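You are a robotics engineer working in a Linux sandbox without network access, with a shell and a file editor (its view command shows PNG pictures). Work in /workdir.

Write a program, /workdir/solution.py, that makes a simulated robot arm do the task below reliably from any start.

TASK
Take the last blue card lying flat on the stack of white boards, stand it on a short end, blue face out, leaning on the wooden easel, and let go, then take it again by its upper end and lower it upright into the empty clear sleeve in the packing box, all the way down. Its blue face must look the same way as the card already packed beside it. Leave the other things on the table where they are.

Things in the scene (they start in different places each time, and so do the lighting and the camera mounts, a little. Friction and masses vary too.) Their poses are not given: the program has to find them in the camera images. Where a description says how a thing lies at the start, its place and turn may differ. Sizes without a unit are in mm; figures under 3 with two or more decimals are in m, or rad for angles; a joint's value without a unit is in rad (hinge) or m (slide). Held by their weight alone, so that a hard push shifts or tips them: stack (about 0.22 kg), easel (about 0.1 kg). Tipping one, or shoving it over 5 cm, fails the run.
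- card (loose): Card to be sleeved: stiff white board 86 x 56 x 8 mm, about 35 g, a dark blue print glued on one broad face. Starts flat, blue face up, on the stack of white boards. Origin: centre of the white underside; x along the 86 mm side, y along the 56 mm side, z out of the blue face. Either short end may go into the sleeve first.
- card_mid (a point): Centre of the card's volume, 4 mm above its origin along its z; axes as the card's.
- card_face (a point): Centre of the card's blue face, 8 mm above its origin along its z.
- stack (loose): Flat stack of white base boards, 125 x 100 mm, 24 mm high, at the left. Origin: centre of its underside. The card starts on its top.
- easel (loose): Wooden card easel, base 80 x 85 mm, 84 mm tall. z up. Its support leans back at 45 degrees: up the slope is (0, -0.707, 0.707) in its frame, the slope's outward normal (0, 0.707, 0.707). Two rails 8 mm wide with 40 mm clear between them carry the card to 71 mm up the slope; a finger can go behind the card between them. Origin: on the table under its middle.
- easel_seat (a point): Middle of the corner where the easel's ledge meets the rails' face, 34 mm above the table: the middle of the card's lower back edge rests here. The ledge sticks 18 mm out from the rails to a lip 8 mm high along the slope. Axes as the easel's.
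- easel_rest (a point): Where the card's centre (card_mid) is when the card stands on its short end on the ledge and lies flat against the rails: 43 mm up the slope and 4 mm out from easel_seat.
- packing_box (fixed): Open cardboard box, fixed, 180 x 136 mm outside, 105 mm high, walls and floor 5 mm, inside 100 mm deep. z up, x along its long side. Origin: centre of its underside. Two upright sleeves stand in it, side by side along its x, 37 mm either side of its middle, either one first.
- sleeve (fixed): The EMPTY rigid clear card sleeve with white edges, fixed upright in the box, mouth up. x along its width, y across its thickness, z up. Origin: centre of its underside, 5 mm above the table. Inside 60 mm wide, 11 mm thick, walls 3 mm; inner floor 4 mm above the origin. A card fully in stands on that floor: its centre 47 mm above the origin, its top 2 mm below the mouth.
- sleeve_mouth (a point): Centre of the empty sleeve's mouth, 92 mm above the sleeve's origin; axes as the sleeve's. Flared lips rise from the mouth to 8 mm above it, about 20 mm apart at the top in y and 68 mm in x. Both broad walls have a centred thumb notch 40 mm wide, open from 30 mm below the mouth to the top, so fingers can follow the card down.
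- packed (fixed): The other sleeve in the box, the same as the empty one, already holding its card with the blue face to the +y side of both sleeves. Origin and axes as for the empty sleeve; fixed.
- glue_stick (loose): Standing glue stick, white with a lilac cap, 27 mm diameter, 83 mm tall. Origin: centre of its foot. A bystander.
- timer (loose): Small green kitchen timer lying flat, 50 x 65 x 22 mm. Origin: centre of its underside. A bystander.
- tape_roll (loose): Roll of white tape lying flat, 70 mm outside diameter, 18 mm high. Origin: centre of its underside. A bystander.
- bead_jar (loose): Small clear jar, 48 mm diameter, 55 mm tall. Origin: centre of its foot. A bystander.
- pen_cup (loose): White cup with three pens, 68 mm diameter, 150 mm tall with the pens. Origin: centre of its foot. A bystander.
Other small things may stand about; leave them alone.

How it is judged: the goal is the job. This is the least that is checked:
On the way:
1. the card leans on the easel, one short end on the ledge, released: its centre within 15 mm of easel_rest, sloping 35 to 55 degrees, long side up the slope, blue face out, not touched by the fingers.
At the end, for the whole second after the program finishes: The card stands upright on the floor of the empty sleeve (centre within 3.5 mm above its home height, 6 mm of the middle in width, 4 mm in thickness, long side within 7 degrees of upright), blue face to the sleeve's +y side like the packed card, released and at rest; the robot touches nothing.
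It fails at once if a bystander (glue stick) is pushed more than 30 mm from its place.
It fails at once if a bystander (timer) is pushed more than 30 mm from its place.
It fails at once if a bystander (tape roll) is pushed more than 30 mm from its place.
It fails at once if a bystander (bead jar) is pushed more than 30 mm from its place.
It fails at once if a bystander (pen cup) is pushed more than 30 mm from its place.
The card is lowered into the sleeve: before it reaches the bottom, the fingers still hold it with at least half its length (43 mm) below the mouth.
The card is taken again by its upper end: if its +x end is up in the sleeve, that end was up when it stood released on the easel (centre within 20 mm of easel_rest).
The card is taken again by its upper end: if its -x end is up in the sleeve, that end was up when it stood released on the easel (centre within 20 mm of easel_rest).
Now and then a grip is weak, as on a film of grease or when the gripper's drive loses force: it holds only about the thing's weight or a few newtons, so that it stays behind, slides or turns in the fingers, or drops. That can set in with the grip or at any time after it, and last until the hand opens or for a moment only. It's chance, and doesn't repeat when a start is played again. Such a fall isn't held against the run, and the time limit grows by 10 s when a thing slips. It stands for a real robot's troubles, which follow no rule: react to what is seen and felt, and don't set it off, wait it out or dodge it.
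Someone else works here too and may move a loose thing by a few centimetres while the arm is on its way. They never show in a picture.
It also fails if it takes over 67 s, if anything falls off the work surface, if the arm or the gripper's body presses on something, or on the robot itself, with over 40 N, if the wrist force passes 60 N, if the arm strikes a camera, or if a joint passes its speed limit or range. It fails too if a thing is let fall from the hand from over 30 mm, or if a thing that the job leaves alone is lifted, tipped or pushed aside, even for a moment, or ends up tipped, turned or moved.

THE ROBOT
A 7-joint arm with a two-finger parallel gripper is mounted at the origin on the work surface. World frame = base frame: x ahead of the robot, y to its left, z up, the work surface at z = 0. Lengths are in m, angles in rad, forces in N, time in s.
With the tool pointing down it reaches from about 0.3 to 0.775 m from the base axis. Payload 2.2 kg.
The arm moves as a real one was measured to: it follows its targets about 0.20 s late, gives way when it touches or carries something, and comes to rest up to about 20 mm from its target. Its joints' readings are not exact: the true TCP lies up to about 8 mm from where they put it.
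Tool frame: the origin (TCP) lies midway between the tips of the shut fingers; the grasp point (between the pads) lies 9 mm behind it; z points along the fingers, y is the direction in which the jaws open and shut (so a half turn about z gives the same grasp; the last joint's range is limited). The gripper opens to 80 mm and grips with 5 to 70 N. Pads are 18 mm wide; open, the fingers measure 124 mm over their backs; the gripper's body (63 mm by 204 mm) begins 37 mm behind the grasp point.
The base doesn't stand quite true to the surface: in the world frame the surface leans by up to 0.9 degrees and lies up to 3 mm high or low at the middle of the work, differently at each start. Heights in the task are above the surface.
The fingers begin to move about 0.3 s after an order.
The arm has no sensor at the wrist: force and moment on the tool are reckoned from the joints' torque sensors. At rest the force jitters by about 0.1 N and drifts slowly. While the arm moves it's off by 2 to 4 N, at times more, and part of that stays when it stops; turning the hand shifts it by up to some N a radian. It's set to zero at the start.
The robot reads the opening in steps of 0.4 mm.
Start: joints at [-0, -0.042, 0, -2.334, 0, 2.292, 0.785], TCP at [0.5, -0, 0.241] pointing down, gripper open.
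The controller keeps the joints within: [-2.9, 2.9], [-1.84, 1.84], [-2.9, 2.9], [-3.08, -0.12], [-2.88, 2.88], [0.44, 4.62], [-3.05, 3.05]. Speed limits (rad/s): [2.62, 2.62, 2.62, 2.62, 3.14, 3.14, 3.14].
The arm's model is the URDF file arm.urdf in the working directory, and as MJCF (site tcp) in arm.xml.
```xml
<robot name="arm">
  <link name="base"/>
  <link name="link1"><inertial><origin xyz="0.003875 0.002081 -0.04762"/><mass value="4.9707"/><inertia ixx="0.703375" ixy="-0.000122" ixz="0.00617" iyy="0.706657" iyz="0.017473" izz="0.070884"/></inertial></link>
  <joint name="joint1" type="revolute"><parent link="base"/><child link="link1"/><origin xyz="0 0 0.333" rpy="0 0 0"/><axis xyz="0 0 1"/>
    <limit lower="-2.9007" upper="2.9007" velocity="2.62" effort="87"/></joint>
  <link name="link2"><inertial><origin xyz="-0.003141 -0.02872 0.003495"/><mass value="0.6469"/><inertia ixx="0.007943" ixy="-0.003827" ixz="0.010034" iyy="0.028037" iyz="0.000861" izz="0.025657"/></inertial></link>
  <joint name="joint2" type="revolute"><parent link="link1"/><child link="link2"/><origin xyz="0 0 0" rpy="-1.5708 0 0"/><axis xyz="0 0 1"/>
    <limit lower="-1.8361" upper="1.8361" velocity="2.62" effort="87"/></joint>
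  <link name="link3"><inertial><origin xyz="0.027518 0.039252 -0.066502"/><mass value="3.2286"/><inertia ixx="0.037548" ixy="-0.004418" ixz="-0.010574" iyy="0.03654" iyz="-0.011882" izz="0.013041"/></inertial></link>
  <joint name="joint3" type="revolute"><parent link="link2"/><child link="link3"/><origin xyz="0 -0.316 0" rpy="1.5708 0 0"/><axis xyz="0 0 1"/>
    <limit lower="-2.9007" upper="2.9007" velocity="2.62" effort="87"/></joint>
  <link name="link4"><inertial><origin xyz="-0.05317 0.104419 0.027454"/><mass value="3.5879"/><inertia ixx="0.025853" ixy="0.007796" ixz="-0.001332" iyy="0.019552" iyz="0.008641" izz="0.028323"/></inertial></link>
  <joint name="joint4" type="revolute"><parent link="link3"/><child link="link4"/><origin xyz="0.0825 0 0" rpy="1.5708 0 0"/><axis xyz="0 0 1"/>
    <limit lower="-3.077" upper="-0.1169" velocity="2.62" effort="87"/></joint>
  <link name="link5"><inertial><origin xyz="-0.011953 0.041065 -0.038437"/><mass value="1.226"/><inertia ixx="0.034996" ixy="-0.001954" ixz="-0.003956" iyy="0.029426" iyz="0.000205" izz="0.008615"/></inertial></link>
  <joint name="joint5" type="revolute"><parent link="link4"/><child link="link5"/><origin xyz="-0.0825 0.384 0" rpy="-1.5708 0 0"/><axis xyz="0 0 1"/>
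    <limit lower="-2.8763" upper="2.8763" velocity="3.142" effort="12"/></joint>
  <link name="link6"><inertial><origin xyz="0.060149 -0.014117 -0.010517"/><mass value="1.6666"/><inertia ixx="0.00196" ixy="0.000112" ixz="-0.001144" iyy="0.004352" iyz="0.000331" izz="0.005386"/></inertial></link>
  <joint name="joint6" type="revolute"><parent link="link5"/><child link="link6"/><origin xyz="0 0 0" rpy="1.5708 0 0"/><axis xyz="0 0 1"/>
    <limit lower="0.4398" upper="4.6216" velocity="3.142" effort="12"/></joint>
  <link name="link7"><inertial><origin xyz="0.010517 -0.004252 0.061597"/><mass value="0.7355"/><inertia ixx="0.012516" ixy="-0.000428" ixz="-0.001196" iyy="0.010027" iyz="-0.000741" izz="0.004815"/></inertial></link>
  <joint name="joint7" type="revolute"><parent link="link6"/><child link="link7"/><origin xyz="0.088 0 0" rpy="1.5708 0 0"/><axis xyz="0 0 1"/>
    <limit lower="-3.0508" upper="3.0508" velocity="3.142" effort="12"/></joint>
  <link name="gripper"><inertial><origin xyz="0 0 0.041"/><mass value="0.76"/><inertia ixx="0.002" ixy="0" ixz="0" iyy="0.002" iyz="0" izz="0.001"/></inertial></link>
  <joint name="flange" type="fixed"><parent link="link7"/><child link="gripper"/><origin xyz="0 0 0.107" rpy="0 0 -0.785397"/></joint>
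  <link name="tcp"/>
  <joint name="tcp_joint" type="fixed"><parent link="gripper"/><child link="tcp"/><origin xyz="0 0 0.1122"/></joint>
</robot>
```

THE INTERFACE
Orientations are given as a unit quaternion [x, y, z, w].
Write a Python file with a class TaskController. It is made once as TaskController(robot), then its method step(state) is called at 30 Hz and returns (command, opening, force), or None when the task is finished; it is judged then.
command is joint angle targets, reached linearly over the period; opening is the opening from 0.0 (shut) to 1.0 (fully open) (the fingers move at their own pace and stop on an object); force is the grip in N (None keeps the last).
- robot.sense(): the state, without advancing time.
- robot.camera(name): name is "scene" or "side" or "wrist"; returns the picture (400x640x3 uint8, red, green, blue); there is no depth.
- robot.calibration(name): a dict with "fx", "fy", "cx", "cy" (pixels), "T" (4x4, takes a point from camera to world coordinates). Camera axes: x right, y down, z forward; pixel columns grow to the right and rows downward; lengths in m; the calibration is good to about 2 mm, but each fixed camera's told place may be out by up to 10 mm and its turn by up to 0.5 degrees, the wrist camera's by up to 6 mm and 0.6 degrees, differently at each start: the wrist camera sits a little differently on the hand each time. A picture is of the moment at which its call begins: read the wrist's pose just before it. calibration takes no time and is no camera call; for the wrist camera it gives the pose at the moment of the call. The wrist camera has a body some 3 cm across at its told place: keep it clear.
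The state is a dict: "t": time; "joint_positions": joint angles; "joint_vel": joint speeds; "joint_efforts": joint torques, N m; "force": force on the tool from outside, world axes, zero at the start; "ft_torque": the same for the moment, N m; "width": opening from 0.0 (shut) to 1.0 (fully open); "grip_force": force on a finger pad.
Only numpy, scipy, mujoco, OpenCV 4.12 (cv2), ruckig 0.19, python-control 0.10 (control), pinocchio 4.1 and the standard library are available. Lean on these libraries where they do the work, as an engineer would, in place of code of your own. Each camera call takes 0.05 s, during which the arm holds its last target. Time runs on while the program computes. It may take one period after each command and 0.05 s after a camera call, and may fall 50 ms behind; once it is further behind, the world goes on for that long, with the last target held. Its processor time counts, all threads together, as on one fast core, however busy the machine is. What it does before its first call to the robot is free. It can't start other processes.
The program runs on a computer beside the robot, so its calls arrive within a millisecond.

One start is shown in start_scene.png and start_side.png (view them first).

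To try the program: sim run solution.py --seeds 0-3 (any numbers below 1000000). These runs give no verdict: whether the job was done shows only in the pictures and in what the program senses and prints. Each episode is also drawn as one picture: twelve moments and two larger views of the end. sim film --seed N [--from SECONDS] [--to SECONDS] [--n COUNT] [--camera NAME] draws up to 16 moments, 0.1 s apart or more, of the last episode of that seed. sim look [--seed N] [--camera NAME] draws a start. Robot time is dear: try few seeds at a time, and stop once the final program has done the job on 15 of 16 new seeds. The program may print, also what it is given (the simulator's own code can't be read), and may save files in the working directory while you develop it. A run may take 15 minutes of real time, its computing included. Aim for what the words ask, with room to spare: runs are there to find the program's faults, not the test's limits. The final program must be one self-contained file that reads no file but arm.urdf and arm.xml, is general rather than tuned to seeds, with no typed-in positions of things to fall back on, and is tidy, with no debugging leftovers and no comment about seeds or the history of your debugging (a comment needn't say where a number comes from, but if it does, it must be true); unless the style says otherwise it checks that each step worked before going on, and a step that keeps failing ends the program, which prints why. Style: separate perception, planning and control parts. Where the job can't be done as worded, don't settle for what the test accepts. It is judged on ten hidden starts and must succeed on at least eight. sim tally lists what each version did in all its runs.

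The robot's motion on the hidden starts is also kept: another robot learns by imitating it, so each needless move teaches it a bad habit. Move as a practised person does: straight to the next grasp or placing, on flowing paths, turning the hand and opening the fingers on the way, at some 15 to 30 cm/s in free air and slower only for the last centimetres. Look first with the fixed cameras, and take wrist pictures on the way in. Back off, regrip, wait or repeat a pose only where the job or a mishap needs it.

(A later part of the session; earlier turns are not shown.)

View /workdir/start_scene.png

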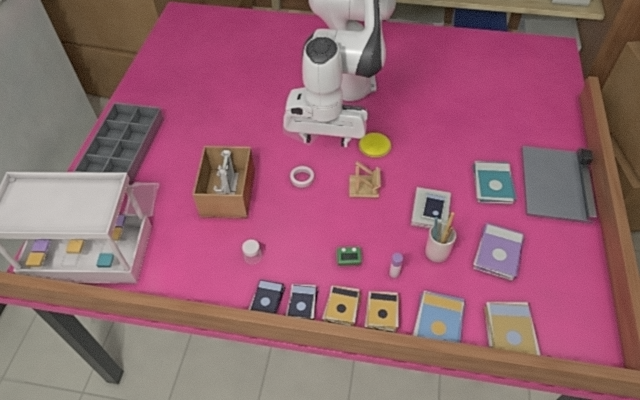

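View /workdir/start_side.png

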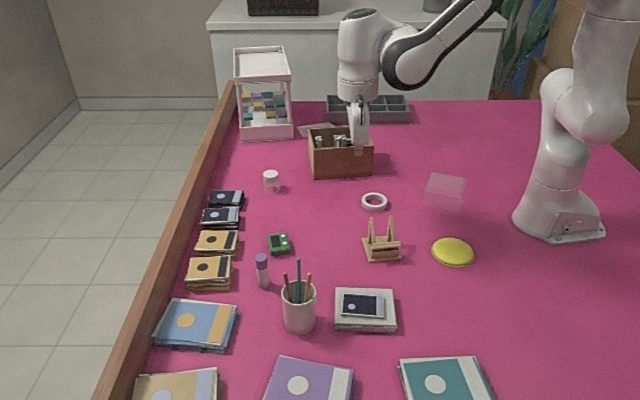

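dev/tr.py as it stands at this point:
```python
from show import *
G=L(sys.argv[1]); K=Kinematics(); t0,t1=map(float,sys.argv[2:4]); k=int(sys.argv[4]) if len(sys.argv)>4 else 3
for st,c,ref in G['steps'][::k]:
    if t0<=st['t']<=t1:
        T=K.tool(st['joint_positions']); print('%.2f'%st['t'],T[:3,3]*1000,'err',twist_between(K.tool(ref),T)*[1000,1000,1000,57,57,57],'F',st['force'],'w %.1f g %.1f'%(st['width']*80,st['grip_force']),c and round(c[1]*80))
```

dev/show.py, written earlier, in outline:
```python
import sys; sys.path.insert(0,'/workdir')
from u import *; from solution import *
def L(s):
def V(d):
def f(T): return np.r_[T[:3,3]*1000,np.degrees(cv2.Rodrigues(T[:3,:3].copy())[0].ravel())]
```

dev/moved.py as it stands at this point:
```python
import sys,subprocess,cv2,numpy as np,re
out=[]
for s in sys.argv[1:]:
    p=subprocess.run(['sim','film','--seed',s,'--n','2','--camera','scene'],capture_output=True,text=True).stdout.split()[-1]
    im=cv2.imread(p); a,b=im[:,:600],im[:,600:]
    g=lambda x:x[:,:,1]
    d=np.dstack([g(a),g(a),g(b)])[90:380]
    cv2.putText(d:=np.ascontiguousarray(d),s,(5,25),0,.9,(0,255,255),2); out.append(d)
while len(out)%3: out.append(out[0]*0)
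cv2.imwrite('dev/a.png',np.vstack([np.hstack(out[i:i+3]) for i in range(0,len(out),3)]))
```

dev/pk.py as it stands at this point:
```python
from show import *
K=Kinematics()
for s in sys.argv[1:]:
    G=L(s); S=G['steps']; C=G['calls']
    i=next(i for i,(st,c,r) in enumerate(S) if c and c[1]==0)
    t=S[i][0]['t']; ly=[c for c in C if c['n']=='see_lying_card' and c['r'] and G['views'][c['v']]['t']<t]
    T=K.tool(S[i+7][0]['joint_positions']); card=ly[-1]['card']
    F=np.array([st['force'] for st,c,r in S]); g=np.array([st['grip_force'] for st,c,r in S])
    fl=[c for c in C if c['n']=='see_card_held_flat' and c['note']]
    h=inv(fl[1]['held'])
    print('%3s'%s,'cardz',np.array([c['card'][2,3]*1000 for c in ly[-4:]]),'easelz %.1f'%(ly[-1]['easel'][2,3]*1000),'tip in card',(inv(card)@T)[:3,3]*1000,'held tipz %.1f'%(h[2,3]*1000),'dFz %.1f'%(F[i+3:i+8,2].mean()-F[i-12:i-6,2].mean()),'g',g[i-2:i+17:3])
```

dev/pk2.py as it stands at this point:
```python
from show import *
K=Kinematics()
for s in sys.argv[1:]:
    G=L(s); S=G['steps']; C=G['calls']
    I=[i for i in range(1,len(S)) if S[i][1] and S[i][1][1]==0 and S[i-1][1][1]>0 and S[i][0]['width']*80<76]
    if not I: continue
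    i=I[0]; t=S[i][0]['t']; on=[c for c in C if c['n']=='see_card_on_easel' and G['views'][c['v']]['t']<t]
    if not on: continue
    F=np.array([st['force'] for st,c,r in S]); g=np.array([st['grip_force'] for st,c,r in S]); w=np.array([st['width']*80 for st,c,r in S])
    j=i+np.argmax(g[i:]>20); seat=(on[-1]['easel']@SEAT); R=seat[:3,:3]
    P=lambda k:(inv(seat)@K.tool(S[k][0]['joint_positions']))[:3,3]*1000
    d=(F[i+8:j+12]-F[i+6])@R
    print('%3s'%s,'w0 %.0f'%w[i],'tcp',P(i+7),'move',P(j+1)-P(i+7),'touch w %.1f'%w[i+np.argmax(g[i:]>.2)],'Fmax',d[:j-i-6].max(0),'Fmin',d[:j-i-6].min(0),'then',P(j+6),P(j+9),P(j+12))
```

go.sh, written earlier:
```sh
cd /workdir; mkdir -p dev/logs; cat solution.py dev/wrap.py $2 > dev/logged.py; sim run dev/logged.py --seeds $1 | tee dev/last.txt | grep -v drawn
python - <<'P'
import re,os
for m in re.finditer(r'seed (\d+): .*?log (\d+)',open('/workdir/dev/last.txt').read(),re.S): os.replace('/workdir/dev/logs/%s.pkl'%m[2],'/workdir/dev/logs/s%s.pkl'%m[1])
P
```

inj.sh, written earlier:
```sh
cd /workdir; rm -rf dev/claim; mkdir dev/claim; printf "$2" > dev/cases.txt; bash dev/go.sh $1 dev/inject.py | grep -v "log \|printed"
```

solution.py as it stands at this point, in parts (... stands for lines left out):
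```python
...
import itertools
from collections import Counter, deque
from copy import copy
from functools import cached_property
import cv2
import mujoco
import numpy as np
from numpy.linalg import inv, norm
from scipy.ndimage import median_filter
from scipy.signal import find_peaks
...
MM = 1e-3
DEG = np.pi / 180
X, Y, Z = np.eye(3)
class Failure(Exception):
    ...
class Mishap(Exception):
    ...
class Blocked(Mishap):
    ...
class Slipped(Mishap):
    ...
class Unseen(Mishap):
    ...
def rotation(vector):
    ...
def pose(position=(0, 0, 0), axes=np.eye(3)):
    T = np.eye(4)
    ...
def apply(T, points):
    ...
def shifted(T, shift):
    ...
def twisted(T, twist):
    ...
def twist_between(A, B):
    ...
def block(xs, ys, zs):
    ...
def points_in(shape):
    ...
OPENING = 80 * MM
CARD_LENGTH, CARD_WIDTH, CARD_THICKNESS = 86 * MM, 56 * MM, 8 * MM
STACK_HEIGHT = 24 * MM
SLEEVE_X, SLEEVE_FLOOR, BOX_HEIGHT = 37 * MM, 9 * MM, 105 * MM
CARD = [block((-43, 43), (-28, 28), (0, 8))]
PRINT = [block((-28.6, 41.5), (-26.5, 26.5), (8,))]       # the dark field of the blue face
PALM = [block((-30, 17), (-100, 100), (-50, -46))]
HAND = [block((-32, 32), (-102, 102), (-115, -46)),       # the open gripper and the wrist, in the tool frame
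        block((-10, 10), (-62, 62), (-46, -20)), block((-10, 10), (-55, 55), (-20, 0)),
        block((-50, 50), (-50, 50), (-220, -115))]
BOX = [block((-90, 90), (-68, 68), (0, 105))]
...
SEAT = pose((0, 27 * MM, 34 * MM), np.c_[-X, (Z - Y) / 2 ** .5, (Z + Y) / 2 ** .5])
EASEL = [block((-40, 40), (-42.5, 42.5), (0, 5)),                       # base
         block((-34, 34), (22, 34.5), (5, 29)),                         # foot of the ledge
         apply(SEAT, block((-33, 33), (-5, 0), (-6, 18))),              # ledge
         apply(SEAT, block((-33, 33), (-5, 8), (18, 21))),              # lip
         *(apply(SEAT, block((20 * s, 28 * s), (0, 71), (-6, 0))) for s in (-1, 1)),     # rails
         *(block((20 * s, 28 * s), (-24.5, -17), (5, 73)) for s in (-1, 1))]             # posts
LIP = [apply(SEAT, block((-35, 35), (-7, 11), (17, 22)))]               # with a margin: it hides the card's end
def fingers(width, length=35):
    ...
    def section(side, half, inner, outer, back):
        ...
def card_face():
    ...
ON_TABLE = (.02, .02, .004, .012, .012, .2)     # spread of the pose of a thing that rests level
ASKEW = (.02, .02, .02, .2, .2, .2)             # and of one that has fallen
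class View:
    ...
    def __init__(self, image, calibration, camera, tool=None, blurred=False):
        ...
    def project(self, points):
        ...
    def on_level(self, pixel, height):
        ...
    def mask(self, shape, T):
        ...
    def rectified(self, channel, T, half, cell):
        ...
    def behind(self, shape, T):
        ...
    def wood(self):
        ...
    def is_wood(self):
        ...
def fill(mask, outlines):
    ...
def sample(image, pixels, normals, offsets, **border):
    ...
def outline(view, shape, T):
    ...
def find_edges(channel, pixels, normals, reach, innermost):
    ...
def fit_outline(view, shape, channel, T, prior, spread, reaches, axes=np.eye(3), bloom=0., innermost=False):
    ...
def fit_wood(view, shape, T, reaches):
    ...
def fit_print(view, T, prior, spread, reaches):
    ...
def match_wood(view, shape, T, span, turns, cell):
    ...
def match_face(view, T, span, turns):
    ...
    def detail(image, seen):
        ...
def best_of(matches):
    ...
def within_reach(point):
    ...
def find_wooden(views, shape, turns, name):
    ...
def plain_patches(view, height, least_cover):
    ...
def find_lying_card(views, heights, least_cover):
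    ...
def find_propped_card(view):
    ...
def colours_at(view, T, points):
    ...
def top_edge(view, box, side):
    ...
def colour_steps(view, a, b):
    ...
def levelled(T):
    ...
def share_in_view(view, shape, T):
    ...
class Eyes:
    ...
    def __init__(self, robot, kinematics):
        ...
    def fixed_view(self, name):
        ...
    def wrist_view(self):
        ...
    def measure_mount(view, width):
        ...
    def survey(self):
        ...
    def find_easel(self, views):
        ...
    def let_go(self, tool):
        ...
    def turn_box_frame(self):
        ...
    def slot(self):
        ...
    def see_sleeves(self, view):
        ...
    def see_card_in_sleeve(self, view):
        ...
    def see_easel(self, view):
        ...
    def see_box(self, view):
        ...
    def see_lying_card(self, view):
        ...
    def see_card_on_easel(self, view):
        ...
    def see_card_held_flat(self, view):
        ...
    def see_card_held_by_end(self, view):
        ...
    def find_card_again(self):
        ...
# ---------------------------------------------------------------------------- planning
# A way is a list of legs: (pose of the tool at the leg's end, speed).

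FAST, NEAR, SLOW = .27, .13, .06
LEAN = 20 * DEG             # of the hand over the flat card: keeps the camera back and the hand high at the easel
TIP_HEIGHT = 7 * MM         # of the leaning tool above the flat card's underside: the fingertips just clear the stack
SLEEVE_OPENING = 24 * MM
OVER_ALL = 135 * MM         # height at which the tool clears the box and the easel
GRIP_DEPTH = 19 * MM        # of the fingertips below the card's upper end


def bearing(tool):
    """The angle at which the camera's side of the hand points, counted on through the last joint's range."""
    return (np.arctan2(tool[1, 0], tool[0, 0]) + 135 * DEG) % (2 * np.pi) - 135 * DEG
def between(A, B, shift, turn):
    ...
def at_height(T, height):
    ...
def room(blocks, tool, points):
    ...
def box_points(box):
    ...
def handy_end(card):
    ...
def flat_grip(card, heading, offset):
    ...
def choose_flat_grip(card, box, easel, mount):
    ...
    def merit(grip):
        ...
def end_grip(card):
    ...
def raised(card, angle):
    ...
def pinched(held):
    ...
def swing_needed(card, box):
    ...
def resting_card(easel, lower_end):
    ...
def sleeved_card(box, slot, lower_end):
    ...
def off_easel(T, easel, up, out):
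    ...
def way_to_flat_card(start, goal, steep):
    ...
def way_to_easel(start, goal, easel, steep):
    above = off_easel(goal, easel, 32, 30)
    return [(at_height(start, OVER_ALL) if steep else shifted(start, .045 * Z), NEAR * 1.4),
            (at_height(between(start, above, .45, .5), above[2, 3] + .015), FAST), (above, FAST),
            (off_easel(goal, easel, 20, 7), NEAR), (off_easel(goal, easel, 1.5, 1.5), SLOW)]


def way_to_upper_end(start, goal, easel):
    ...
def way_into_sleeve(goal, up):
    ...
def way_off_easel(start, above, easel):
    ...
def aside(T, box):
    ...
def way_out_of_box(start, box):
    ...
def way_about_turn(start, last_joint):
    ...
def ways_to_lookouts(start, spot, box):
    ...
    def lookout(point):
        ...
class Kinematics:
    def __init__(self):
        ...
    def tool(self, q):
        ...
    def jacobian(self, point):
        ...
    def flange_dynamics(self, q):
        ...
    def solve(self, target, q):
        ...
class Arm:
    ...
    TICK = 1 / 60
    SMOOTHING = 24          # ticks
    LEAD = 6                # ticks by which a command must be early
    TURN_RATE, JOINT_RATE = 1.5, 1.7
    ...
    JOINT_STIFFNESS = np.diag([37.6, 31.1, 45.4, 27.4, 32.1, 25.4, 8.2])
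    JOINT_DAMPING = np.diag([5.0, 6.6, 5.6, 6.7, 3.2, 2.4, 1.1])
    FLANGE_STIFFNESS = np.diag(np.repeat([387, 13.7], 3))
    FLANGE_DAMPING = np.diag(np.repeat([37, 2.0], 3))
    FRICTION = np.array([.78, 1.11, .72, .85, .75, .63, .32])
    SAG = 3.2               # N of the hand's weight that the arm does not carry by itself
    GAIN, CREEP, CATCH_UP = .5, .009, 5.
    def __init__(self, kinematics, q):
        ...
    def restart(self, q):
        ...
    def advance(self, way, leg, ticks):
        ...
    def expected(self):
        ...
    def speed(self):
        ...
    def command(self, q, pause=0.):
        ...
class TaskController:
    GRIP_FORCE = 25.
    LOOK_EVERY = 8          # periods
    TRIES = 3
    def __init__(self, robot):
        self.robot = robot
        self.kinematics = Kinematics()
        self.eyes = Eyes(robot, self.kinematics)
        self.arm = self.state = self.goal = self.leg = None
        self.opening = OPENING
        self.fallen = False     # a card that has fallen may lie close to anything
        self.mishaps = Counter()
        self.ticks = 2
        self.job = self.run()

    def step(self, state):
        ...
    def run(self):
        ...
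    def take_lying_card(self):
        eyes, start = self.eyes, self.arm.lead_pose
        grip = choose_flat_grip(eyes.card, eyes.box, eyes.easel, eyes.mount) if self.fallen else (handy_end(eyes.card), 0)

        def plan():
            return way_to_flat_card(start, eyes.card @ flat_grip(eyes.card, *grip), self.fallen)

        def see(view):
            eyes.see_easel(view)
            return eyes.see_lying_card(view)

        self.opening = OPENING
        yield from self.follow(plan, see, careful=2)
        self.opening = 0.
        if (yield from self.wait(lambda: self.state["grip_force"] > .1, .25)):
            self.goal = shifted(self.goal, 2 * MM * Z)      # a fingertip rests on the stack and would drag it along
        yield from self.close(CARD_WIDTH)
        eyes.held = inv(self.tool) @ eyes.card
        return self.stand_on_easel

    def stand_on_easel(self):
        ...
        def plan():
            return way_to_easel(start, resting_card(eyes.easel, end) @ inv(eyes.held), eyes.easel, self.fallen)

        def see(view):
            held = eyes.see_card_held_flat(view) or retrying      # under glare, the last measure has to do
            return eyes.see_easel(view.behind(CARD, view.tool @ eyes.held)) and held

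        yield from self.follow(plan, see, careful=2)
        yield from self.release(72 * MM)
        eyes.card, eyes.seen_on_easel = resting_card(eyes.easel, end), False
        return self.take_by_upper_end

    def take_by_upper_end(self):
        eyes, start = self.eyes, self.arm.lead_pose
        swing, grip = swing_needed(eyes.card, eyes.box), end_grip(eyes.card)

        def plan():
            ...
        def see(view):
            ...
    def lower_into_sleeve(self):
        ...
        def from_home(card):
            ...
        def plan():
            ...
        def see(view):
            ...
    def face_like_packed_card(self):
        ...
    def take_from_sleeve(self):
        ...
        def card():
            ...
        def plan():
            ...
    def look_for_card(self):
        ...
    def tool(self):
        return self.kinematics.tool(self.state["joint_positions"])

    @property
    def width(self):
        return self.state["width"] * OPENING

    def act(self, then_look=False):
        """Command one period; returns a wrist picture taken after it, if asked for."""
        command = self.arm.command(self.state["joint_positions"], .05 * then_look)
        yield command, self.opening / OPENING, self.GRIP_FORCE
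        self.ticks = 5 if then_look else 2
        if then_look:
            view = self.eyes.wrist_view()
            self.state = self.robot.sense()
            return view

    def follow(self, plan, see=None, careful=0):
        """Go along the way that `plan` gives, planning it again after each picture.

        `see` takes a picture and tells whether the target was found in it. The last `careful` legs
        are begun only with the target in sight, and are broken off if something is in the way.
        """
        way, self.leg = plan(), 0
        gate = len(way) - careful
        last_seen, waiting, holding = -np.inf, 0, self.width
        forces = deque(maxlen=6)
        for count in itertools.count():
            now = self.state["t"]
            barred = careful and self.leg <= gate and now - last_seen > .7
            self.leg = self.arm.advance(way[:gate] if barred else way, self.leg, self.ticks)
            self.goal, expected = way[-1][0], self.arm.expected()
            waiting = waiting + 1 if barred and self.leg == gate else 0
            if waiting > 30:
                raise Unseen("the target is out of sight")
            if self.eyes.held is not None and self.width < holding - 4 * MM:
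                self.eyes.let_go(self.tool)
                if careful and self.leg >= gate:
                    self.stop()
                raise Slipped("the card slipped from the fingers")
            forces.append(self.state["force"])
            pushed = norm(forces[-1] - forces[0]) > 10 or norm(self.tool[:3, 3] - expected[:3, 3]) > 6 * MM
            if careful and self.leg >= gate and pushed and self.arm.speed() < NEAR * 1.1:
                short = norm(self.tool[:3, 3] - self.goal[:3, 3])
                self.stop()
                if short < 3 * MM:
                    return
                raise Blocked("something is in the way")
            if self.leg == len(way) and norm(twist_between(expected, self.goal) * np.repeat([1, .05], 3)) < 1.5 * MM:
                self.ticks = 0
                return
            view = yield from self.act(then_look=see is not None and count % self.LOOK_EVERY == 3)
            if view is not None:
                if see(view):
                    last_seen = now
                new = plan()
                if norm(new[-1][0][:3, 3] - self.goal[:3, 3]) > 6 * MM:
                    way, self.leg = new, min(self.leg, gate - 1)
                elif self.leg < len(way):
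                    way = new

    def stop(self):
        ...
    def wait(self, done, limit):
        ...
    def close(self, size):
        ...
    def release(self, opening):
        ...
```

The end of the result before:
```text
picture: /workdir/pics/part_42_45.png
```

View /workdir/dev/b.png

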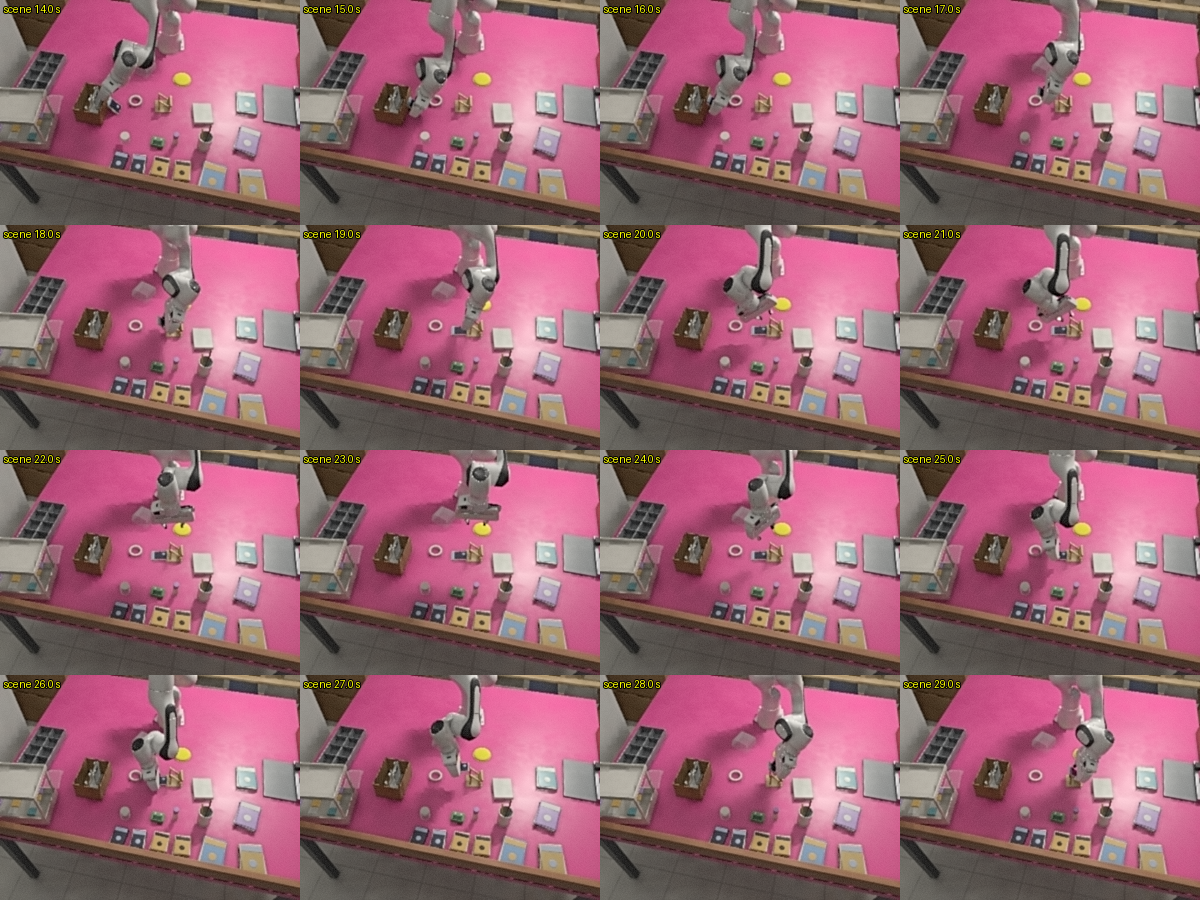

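```bash
cd /workdir && sim film --seed 45 --from 16 --to 19.8 --n 16 --camera side; python - <<'E'
import glob,os,shutil
shutil.copy(max(glob.glob('/workdir/pics/*'),key=os.path.getmtime),'/workdir/dev/b.png')
E
bash dev/inj.sh 45 '2 1.1 0.4'; export OMP_NUM_THREADS=1; python dev/show.py 45 14 20; python dev/tr.py 45 14.5 19.5 4
```

View /workdir/dev/v.png

```text
picture: /workdir/pics/part_43_45.png
seed 45: ran (40.82 s, 2.03 s of it while the program computed)
  peaks (forces smoothed over 0.04 s; joint_speed as a share of its limit): {'wrist_N': 5.57, 'joint_speed': 0.62}
    inject 2 1.1 0.4
    At 11.6 s: the card slipped from the fingers.
    At 22.8 s: the target is out of sight.
    Done at 38.6 s: the card is in the sleeve.
1 run
14.09 see_lying_card        1 [ 550.6 -188.8    0.6    0.1   -0.1   88.8] [0.86, 1.0] 0.004 [ 549. -164.  121.]
14.41 see_lying_card        1 [ 550.4 -187.5    0.7    0.1   -0.1   88.9] [0.87, 1.0] 0.009 [ 550. -163.   64.]
14.72 see_lying_card        1 [ 550.1 -186.9    2.5    0.1   -0.2   89. ] [0.84, 1.0] 0.004 [ 551. -160.   26.]
15.74 see_card_held_flat    1 [ 23.9  -0.   16.2  -0.2 159.7   0.4] [0.99] 0.003 [ 551. -159.   10.]
16.06 see_card_held_flat    1 [ 23.9  -0.1  16.3  -0.3 159.5   0.6] [1.0] 0.002 [ 551. -159.   42.]
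16.38 see_card_held_flat    1 [ 23.9  -0.1  16.3  -0.4 159.5   0.7] [1.0] 0.001 [ 551. -159.  102.]
16.69 see_card_held_flat    1 [ 23.9  -0.1  16.3  -0.4 159.6   0.7] [0.99] 0.000 [ 546. -149.  135.]
17.01 see_card_held_flat    1 [ 23.8  -0.1  16.2  -0.3 159.8   0.5] [1.0] 0.001 [ 537. -125.  136.]
17.32 see_card_held_flat    1 [ 23.8  -0.2  16.3  -0.3 159.9   0.8] [1.0] 0.000 [ 527. -101.  139.]
17.32 see_easel             1 [471.9  49.1  -6.1  -0.   -0.1  12.9] [0.98] 0.007 [ 527. -101.  139.]
17.64 see_card_held_flat    1 [ 23.8  -0.2  16.3  -0.3 160.1   0.5] [1.0] 0.002 [518. -77. 141.]
17.64 see_easel             1 [474.2  44.9  -0.   -0.6  -0.3  13. ] [0.9] 0.008 [518. -77. 141.]
17.96 see_card_held_flat    1 [ 23.9  -0.3  16.2  -0.4 159.8   0.7] [1.0] 0.000 [508. -49. 138.]
17.96 see_easel             1 [475.6  43.7   1.8  -0.7  -0.5  12.8] [0.99] 0.007 [508. -49. 138.]
18.27 see_card_held_flat    1 [ 24.   -0.2  16.1  -0.5 159.7   0.7] [1.0] 0.001 [497. -22. 136.]
18.27 see_easel             1 [476.9  44.    3.3  -0.9  -0.3  13.1] [0.99] 0.004 [497. -22. 136.]
18.59 see_card_held_flat    1 [ 23.9  -0.2  16.2  -0.5 159.3   0.9] [1.0] 0.002 [487.   6. 136.]
18.59 see_easel             0 [476.9  44.    3.3  -0.9  -0.3  13.1] [0.18] 0.016 [487.   6. 136.]
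18.91 see_card_held_flat    1 [ 24.7  -0.2  14.8  -0.6 162.4   0.9] [0.99] 0.000 [482.  24. 127.]
18.91 see_easel             0 [476.9  44.    3.3  -0.9  -0.3  13.1] [0.0] 0.020 [482.  24. 127.]
19.23 see_card_held_flat    1 [ 24.7  -0.2  14.8  -0.6 162.4   0.9] None 0.000 [482.  23. 100.]
19.23 see_easel             0 [476.9  44.    3.3  -0.9  -0.3  13.1] [0.01] 0.020 [482.  23. 100.]
19.91 see_easel             0 [476.9  44.    3.3  -0.9  -0.3  13.1] [0.02] 0.026 [481.  27.  95.]
19.91 see_card_on_easel     0 [477.2  41.7  67.8 -30.6 -38.8 -72.6] [0.02] 0.026 [481.  27.  95.]
14.57 [ 551.6 -160.    33.4] err [ 0.3  0.9 -0.6 -0.  -0.  -0.2] F [-2.1 -1.3  0.3] w 79.8 g 0.0 80
14.76 [ 551.3 -159.6   20.9] err [ 0.2  0.4  0.5  0.   0.  -0. ] F [-1.5 -1.7  0.3] w 79.8 g 0.0 80
14.89 [ 550.9 -159.3   13.2] err [ 0.1  0.2  0.3  0.   0.  -0.1] F [-2.  -2.   0.4] w 79.8 g 0.0 80
15.03 [ 550.6 -158.8   10. ] err [-0.1  0.3  0.   0.   0.  -0. ] F [-1.8 -1.1  0.7] w 79.8 g 0.0 0
15.16 [ 550.6 -158.7    9.8] err [ 0.   0.2  0.2  0.   0.  -0. ] F [-2.  -1.2  0.9] w 79.8 g 0.0 0
15.29 [ 550.6 -158.7    9.8] err [ 0.   0.2  0.2  0.   0.  -0. ] F [-1.8 -1.3  1.3] w 79.0 g 0.0 0
15.43 [ 550.6 -158.7    9.8] err [ 0.   0.2  0.2  0.   0.  -0. ] F [-1.7 -1.7  1.9] w 67.5 g 0.0 0
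15.56 [ 550.6 -158.7    9.8] err [ 0.   0.2  0.2  0.   0.  -0. ] F [-1.7 -2.1  1.9] w 55.1 g 25.1 0
15.69 [ 550.6 -158.7    9.9] err [ 0.   0.2 -0.9  0.   0.  -0. ] F [-1.7 -2.   1.5] w 54.8 g 25.0 0
15.88 [ 550.6 -159.    19.2] err [-0.1 -0.1 -2.8 -0.   0.1  0. ] F [-1.3 -1.7 -3. ] w 54.8 g 25.0 0
16.01 [ 551.3 -158.8   42.3] err [  0.5   0.2 -11.3   0.    0.1   0. ] F [-1.3 -1.4 -0.5] w 54.8 g 25.0 0
16.19 [ 551.7 -158.9   78.5] err [ 0.9  0.1  0.7  0.  -0.   0. ] F [-1.1 -2.1 -0.3] w 54.8 g 25.0 0
16.32 [ 551.  -158.8  101.9] err [ 0.3  0.1 -9.1  0.   0.  -0. ] F [-1.5 -2.1  0.5] w 54.8 g 25.0 0
16.51 [ 550.2 -157.1  130.1] err [ 0.3 -0.2  0.4  0.  -0.1 -0.3] F [-2.1 -2.1  1.3] w 54.8 g 25.0 0
16.64 [ 546.5 -148.9  135.2] err [ 1.2 -3.2 -0.8  0.2 -1.3 -3.5] F [-0.5 -2.1 -0.1] w 54.8 g 25.0 0
16.82 [ 540.6 -134.2  134.5] err [-0.7  1.5 -2.3  0.1  0.4  0.6] F [ 0.1 -1.4 -1. ] w 54.8 g 25.0 0
16.96 [ 537.1 -125.1  136.2] err [ 1.3 -3.3 -1.7  0.2 -1.3 -3.4] F [ 0.  -1.9 -0.5] w 54.8 g 25.0 0
17.14 [ 531.6 -111.4  138.4] err [-0.1  0.3 -0.4  0.   0.3  0.4] F [-0.1 -1.7  1.2] w 54.8 g 25.0 0
17.27 [ 527.3 -101.2  139. ] err [ 1.2 -3.2 -1.   0.2 -1.3 -3.4] F [-0.4 -1.4 -1.2] w 54.8 g 25.0 0
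17.46 [521.7 -87.1 139.7] err [-0.4  0.8 -1.   0.   0.3  0.5] F [ 0.4 -0.6 -0.1] w 54.8 g 25.0 0
17.59 [518.2 -77.3 140.5] err [ 1.2 -3.6 -0.9  0.3 -1.2 -3.3] F [-0.6  0.1  0.9] w 54.8 g 25.0 0
17.77 [512.4 -62.  139.7] err [-0.3  0.3 -0.6 -0.   0.3  0.4] F [-0.5  1.1 -0.7] w 54.8 g 25.0 0
17.91 [507.8 -49.5 138.2] err [ 1.6 -3.9 -0.4  0.2 -1.4 -3.4] F [-0.9  0.3 -0.5] w 54.8 g 25.0 0
18.09 [501.3 -33.1 137. ] err [-0.3  0.6 -0.8  0.   0.3  0.4] F [-0.2  0.1 -0.6] w 54.8 g 25.0 0
18.23 [496.9 -21.5 136.4] err [ 1.5 -4.  -0.5  0.2 -1.4 -3.4] F [-1.4  0.7 -0.2] w 54.8 g 25.0 0
18.41 [491.3  -5.8 136.2] err [ 0.3  0.  -0.1 -0.   0.2  0.4] F [-1.3  0.7 -1.7] w 54.8 g 25.0 0
18.54 [487.2   6.1 136. ] err [ 1.6 -4.3 -0.3  0.2 -1.4 -3.5] F [-2.4  1.2  0.7] w 54.8 g 25.0 0
18.73 [482.2  21.8 135.2] err [-0.2  1.  -0.1 -0.   0.3  0.6] F [-3.4  2.  -0.1] w 54.8 g 25.0 0
18.86 [481.9  23.9 127.1] err [ 0.   1.9  5.6  0.  -0.1 -0.2] F [-3.3  2.5  3.3] w 54.8 g 25.0 0
19.04 [483.5  19.3 109.2] err [ 1.4 -1.7 -0.3  0.1 -0.1 -0.2] F [-1.9  1.1 -0.6] w 54.8 g 25.0 0
19.18 [481.7  22.8 100.4] err [ 0.6 -2.4  1.2  0.7  0.2 -0.1] F [-2.8  0.7 -1. ] w 54.8 g 25.0 0
19.36 [480.4  29.3  93.9] err [-0.3  2.2 -1.4 -0.1 -0.  -0. ] F [-2.2  1.6 -1.5] w 54.8 g 25.0 72
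19.49 [480.7  28.5  94.1] err [ 0.   1.1 -0.6  0.  -0.  -0.1] F [-2.5  0.6 -1.5] w 54.8 g 25.0 72
```

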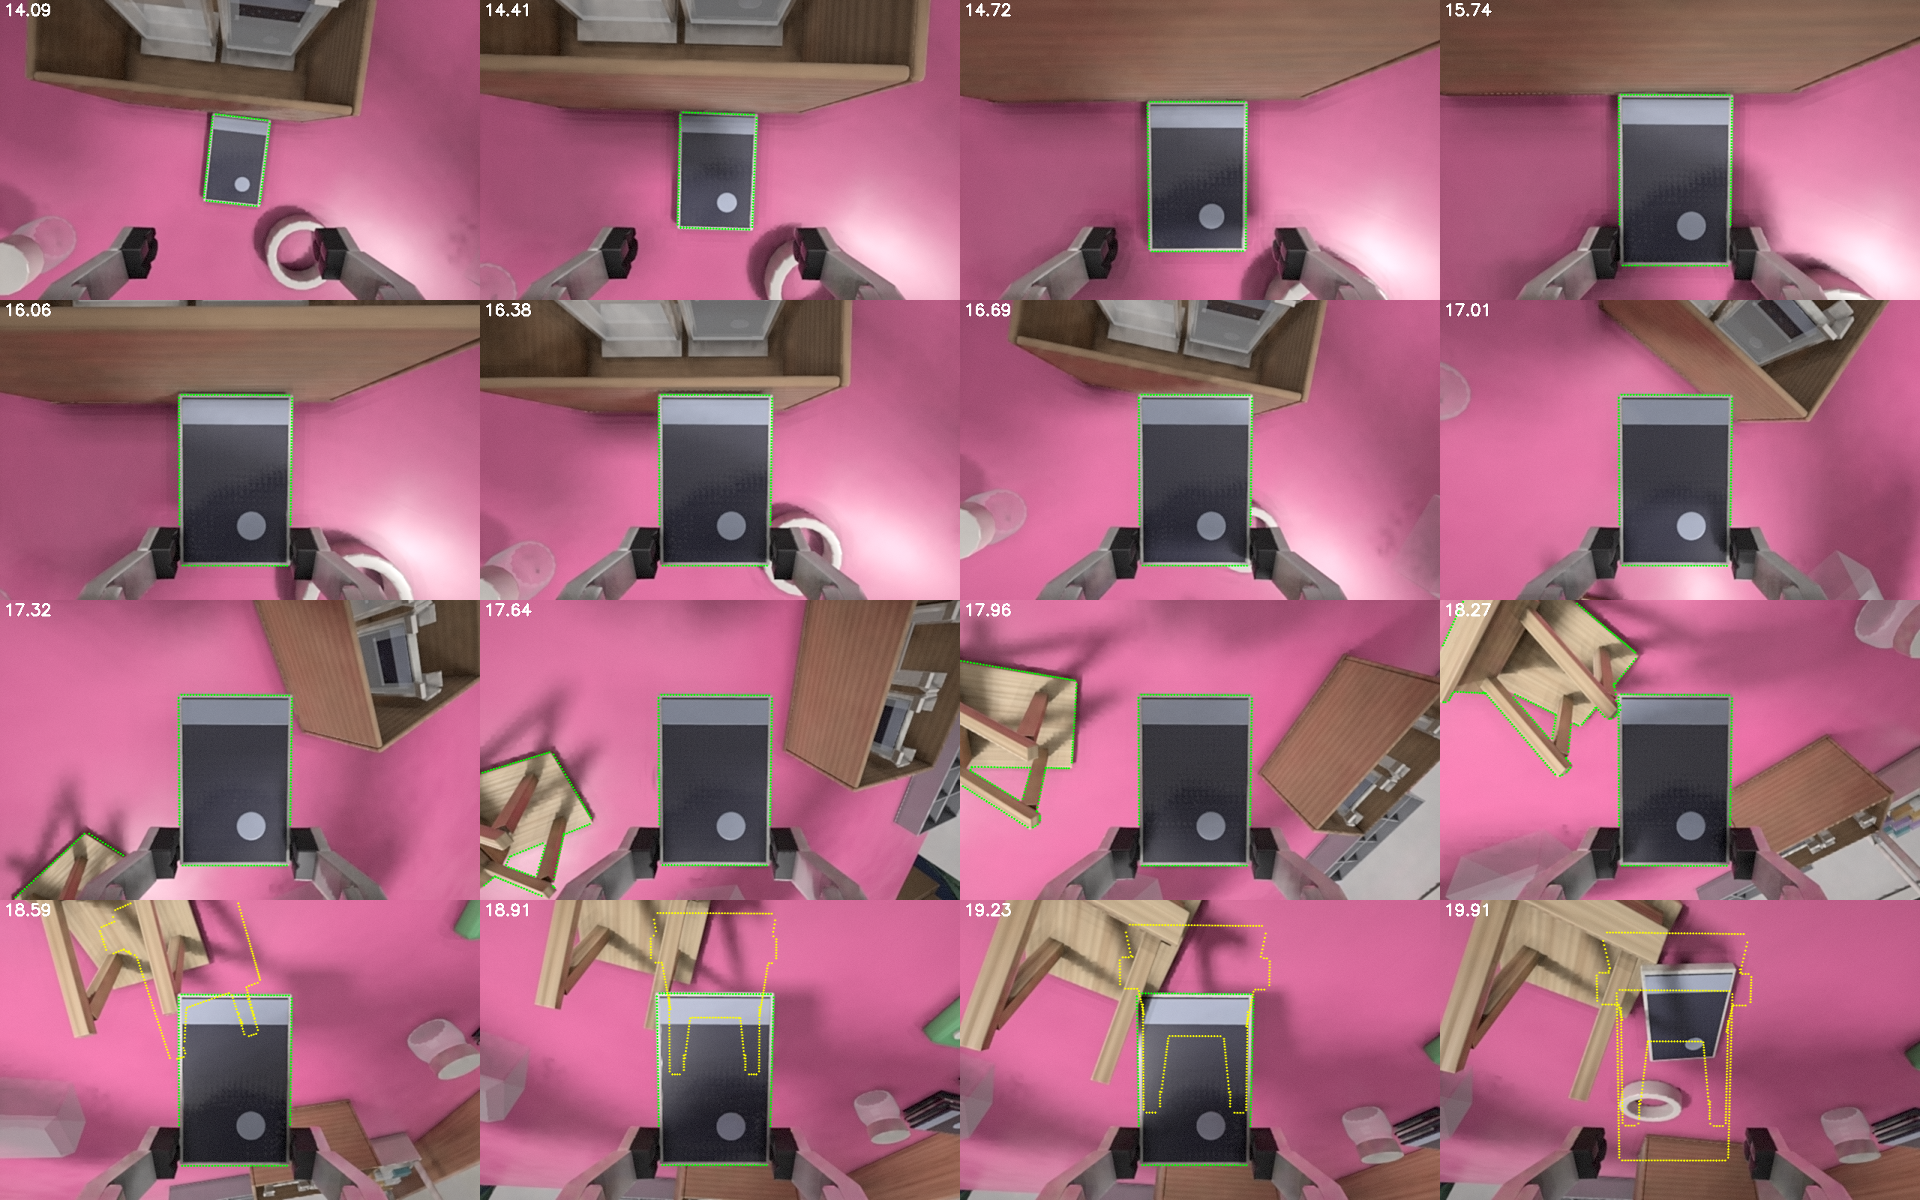

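```bash
cd /workdir && python - <<'E'
s=open('solution.py').read()
def R(a,b,n=1):
    global s
    assert s.count(a)==n,(a,s.count(a)); s=s.replace(a,b)
R('''    return [(at_height(start, OVER_ALL) if steep else shifted(start, .045 * Z), NEAR * 1.4),
            (at_height(between(start, above, .45, .5), above[2, 3] + .015), FAST), (above, FAST),
            (off_easel(goal, easel, 20, 7), NEAR), (off_easel(goal, easel, 1.5, 1.5), SLOW)]
''','''    if steep:
        way = [(at_height(between(start, above, share, share), OVER_ALL), FAST) for share in (0, .5, 1)]
    else:
        way = [(shifted(start, .045 * Z), NEAR * 1.4),
               (at_height(between(start, above, .45, .5), above[2, 3] + .015), FAST)]
    return way + [(above, FAST), (off_easel(goal, easel, 20, 7), NEAR), (off_easel(goal, easel, 1.5, 1.5), SLOW)]
''')
R("OVER_ALL = 135 * MM         # height at which the tool clears the box and the easel","OVER_ALL = 165 * MM         # height at which the tool and a card in it clear the box and the easel")
R('''        yield from self.follow(plan, see, careful=2)
        yield from self.release(72 * MM)
''','''        yield from self.follow(plan, see, careful=2)
        if not self.in_sight:
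            raise Unseen("the easel is no longer where it was seen")
        yield from self.release(72 * MM)
''')
R('''        last_seen, waiting, holding = -np.inf, 0, self.width
''','''        self.last_seen, waiting, holding = -np.inf, 0, self.width
''')
R('''            now = self.state["t"]
            barred = careful and self.leg <= gate and now - last_seen > .7
''','''            barred = careful and self.leg <= gate and not self.in_sight
''')
R("                    last_seen = now\n","                    self.last_seen = self.state[\"t\"]\n")
R('''    def act(self, then_look''','''    @property
    def in_sight(self):
        """Whether one of the last two pictures showed the target."""
        return self.state["t"] - self.last_seen < .62

    def act(self, then_look''')
R("self.arm = self.state = self.goal = self.leg = None","self.arm = self.state = self.goal = self.leg = self.last_seen = None")
open('solution.py','w').write(s)
E
cat > dev/g4.py <<'E'
from show import *
for s in list(range(19,31))+list(range(40,45))+[47]:
    G=L(s); C=G['calls']; S=G['steps']
    rel=[S[i][0]['t'] for i in range(1,len(S)) if S[i][1] and S[i-1][1][1]==0 and abs(S[i][1][1]-.9)<1e-6]
    for t in rel: print(s,[(round(c['note'],2) if c['note'] is not None else None) for c in C if c['n']=='see_easel' and t-1.3<G['views'][c['v']]['t']<t])
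E
export OMP_NUM_THREADS=1; python dev/g4.py; bash dev/inj.sh 45 '2 1.1 0.4'; python dev/moved.py 45 41 46
```

View /workdir/dev/a.png

```text
19 [np.float64(0.49), np.float64(0.88), np.float64(0.91), np.float64(0.88)]
20 [np.float64(0.93), np.float64(0.83), np.float64(0.81), np.float64(0.89)]
21 [None, np.float64(0.85), np.float64(0.86), np.float64(0.95)]
22 [np.float64(0.98), np.float64(0.98), np.float64(0.89), np.float64(0.95)]
23 [np.float64(0.94), np.float64(0.77), np.float64(0.88), np.float64(0.87)]
24 [np.float64(0.96), np.float64(0.87), np.float64(0.92), np.float64(0.95)]
25 [None, np.float64(1.0), np.float64(0.92), np.float64(0.98)]
26 [np.float64(0.94), np.float64(0.86), np.float64(0.89), np.float64(0.89)]
27 [None, np.float64(0.93), np.float64(0.9), np.float64(0.96)]
28 [None, np.float64(0.9), np.float64(0.85), np.float64(0.89)]
29 [np.float64(0.94), np.float64(0.87), np.float64(0.83), np.float64(0.88)]
30 [np.float64(0.83), np.float64(0.73), np.float64(0.78), np.float64(0.93)]
40 [np.float64(0.92), np.float64(0.99), np.float64(0.86), np.float64(0.91)]
41 [None, np.float64(0.75), np.float64(0.74), np.float64(0.9)]
42 [None, np.float64(0.91), np.float64(0.95), np.float64(0.95)]
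43 [None, np.float64(0.93), np.float64(0.89), np.float64(0.95)]
44 [np.float64(0.76), np.float64(0.82), np.float64(0.88), np.float64(0.88)]
47 [None, np.float64(0.94), np.float64(0.9), np.float64(0.92)]
seed 45: ran (29.69 s, 1.38 s of it while the program computed)
  peaks (forces smoothed over 0.04 s; joint_speed as a share of its limit): {'wrist_N': 5.52, 'joint_speed': 0.61}
    inject 2 1.1 0.4
    At 11.6 s: the card slipped from the fingers.
    Done at 27.9 s: the card is in the sleeve.
1 run
```

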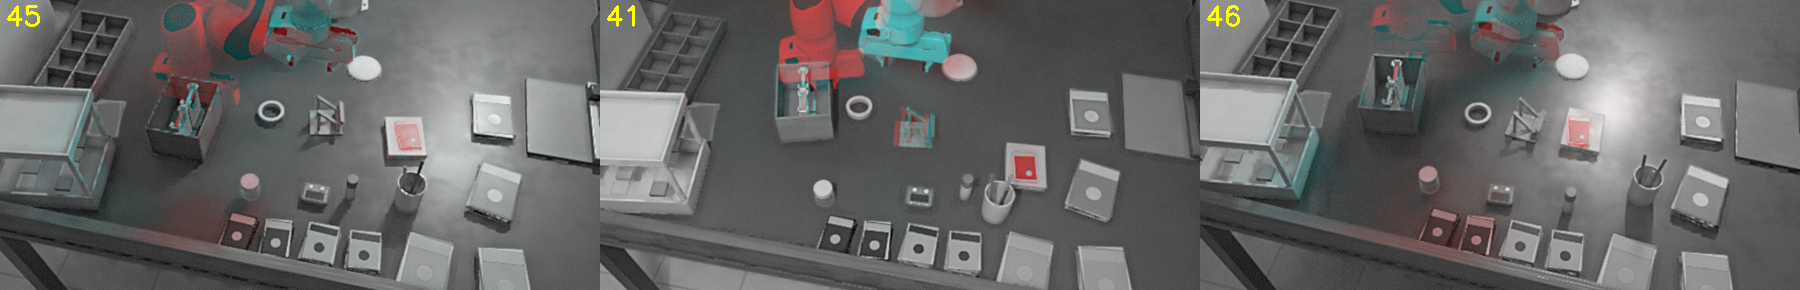

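```bash
cd /workdir && cat > dev/fake.py <<'E'

_ss=Eyes.see_sleeves
def _fake(s,v):
    b=s.blue_side; _ss(s,v)
    if not b: s.blue_side=-s.blue_side
Eyes.see_sleeves=_fake
E
bash dev/go.sh 50 dev/fake.py; cp $(grep -o '/workdir/pics/.*png' dev/last.txt) dev/b.png; bash dev/inj.sh 51-53 '2 1.0 0.07\n2 0.6 0.04\n1 0.8 0.04'; export OMP_NUM_THREADS=1; python dev/pk.py 50 51 52 53;  python dev/pk2.py 50 51 52 53; python dev/sum.py 50 51 52 53
```

View /workdir/dev/b.png

```text
seed 50: ran (19.37 s, 0.82 s of it while the program computed)
  peaks (forces smoothed over 0.04 s; joint_speed as a share of its limit): {'wrist_N': 3.36, 'joint_speed': 0.6}
  printed:
    Done at 17.7 s: the card is in the sleeve.
    log 57186
1 run
seed 51: ran (9.38 s, 1.47 s of it while the program computed)
  peaks (forces smoothed over 0.04 s; joint_speed as a share of its limit): {'wrist_N': 2.35, 'joint_speed': 0.64}
    inject 1 0.8 0.04
    At 4.3 s: the card slipped from the fingers.
    Stopped at 7.6 s: the card lies nowhere with its blue face up, so it cannot be taken again.
seed 52: ran (27.97 s, 1.24 s of it while the program computed)
  peaks (forces smoothed over 0.04 s; joint_speed as a share of its limit): {'wrist_N': 6.05, 'joint_speed': 0.63}
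    inject 2 1.0 0.07
    At 11.0 s: the card slipped from the fingers.
    Done at 26.3 s: the card is in the sleeve.
seed 53: ran (27.34 s, 1.29 s of it while the program computed)
  peaks (forces smoothed over 0.04 s; joint_speed as a share of its limit): {'wrist_N': 5.41, 'joint_speed': 0.6}
    inject 2 0.6 0.04
    At 10.2 s: the card slipped from the fingers.
    Done at 25.6 s: the card is in the sleeve.
3 run
 50 cardz [21.1 25.  24.9 26.3] easelz -2.0 tip in card [0.4 0.3 5.8] held tipz 6.7 dFz 0.4 g [0.  0.4 0.4 0.1 0.  0.  0. ]
 51 cardz [24.  23.9 20.1 20. ] easelz -1.1 tip in card [ 0.2 -0.1  6.7] held tipz 6.7 dFz 0.1 g [0. 0. 0. 0. 0. 0. 0.]
 52 cardz [19.8 24.2 24.7 24.9] easelz -0.6 tip in card [ 0.7 -0.2  6.5] held tipz 6.5 dFz 0.7 g [0. 0. 0. 0. 0. 0. 0.]
 53 cardz [24.  24.  24.  27.4] easelz 1.8 tip in card [-0.  -0.4  7. ] held tipz 6.8 dFz 0.6 g [0. 0. 0. 0. 0. 0. 0.]
 50 w0 48 tcp [-1.8 67.3  8. ] move [ 0.  -0.   0.2] touch w 7.7 Fmax [-0.   1.9  1.6] Fmin [-0.9 -0.5 -0. ] then [-1.8 69.5  9.4] [-1.8 76.6 11.9] [-3.5 92.1 16.1]
 52 w0 48 tcp [-0.6 67.3  7.7] move [-0.  -0.   0.4] touch w 7.7 Fmax [0.9 2.2 2.1] Fmin [-0.9  0.  -0. ] then [-1.1 69.7  9.3] [-1.1 77.  11.8] [-0.2 92.7 15.5]
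 53 w0 48 tcp [ 0.1 67.2  7.5] move [-0.2 -0.1  0.7] touch w 7.7 Fmax [-0.2  2.1  2. ] Fmin [-1.  -0.3 -0.4] then [-0.3 69.2  9.4] [-0.1 76.4 11.4] [ 0.  92.2 14.3]
50 lying 1111111 flat 1111111 oneasel 11111111 end 11111 [ 1.5 -0.5] box ...0111111111111 | emp -3.0 blue 1 seat [0.5 0.  2.8] final [227.9 223.9 223.1] weak [] 0
     held [[-2.7, 6.1], [-2.2, 5.7]] on ledge [-1.4 43.   0. ] minF 24.9
51 lying 0111011 flat 111 oneasel  end  [] box .1 | emp 0.5 blue 0 seat [ 1.5 -0.9 -0.5] final [96.4 73.3 57.7] weak [(4.2, np.float64(2.8))] 1
Traceback (most recent call last):
  File "/workdir/dev/sum.py", line 14, in <module>
    print('     held',[np.round(f(c['held'])[[0,2]],1).tolist() for c in (fl[0],fl[-1])],'on ledge',f(inv(on[-1]['easel']@SEAT)@on[-1]['card'])[:3],'minF',g[(o==0)&(g>0)&(np.roll(g,3)>20)].min().round(1))
                                                                                                          ~~^^^^
IndexError: list index out of range
```

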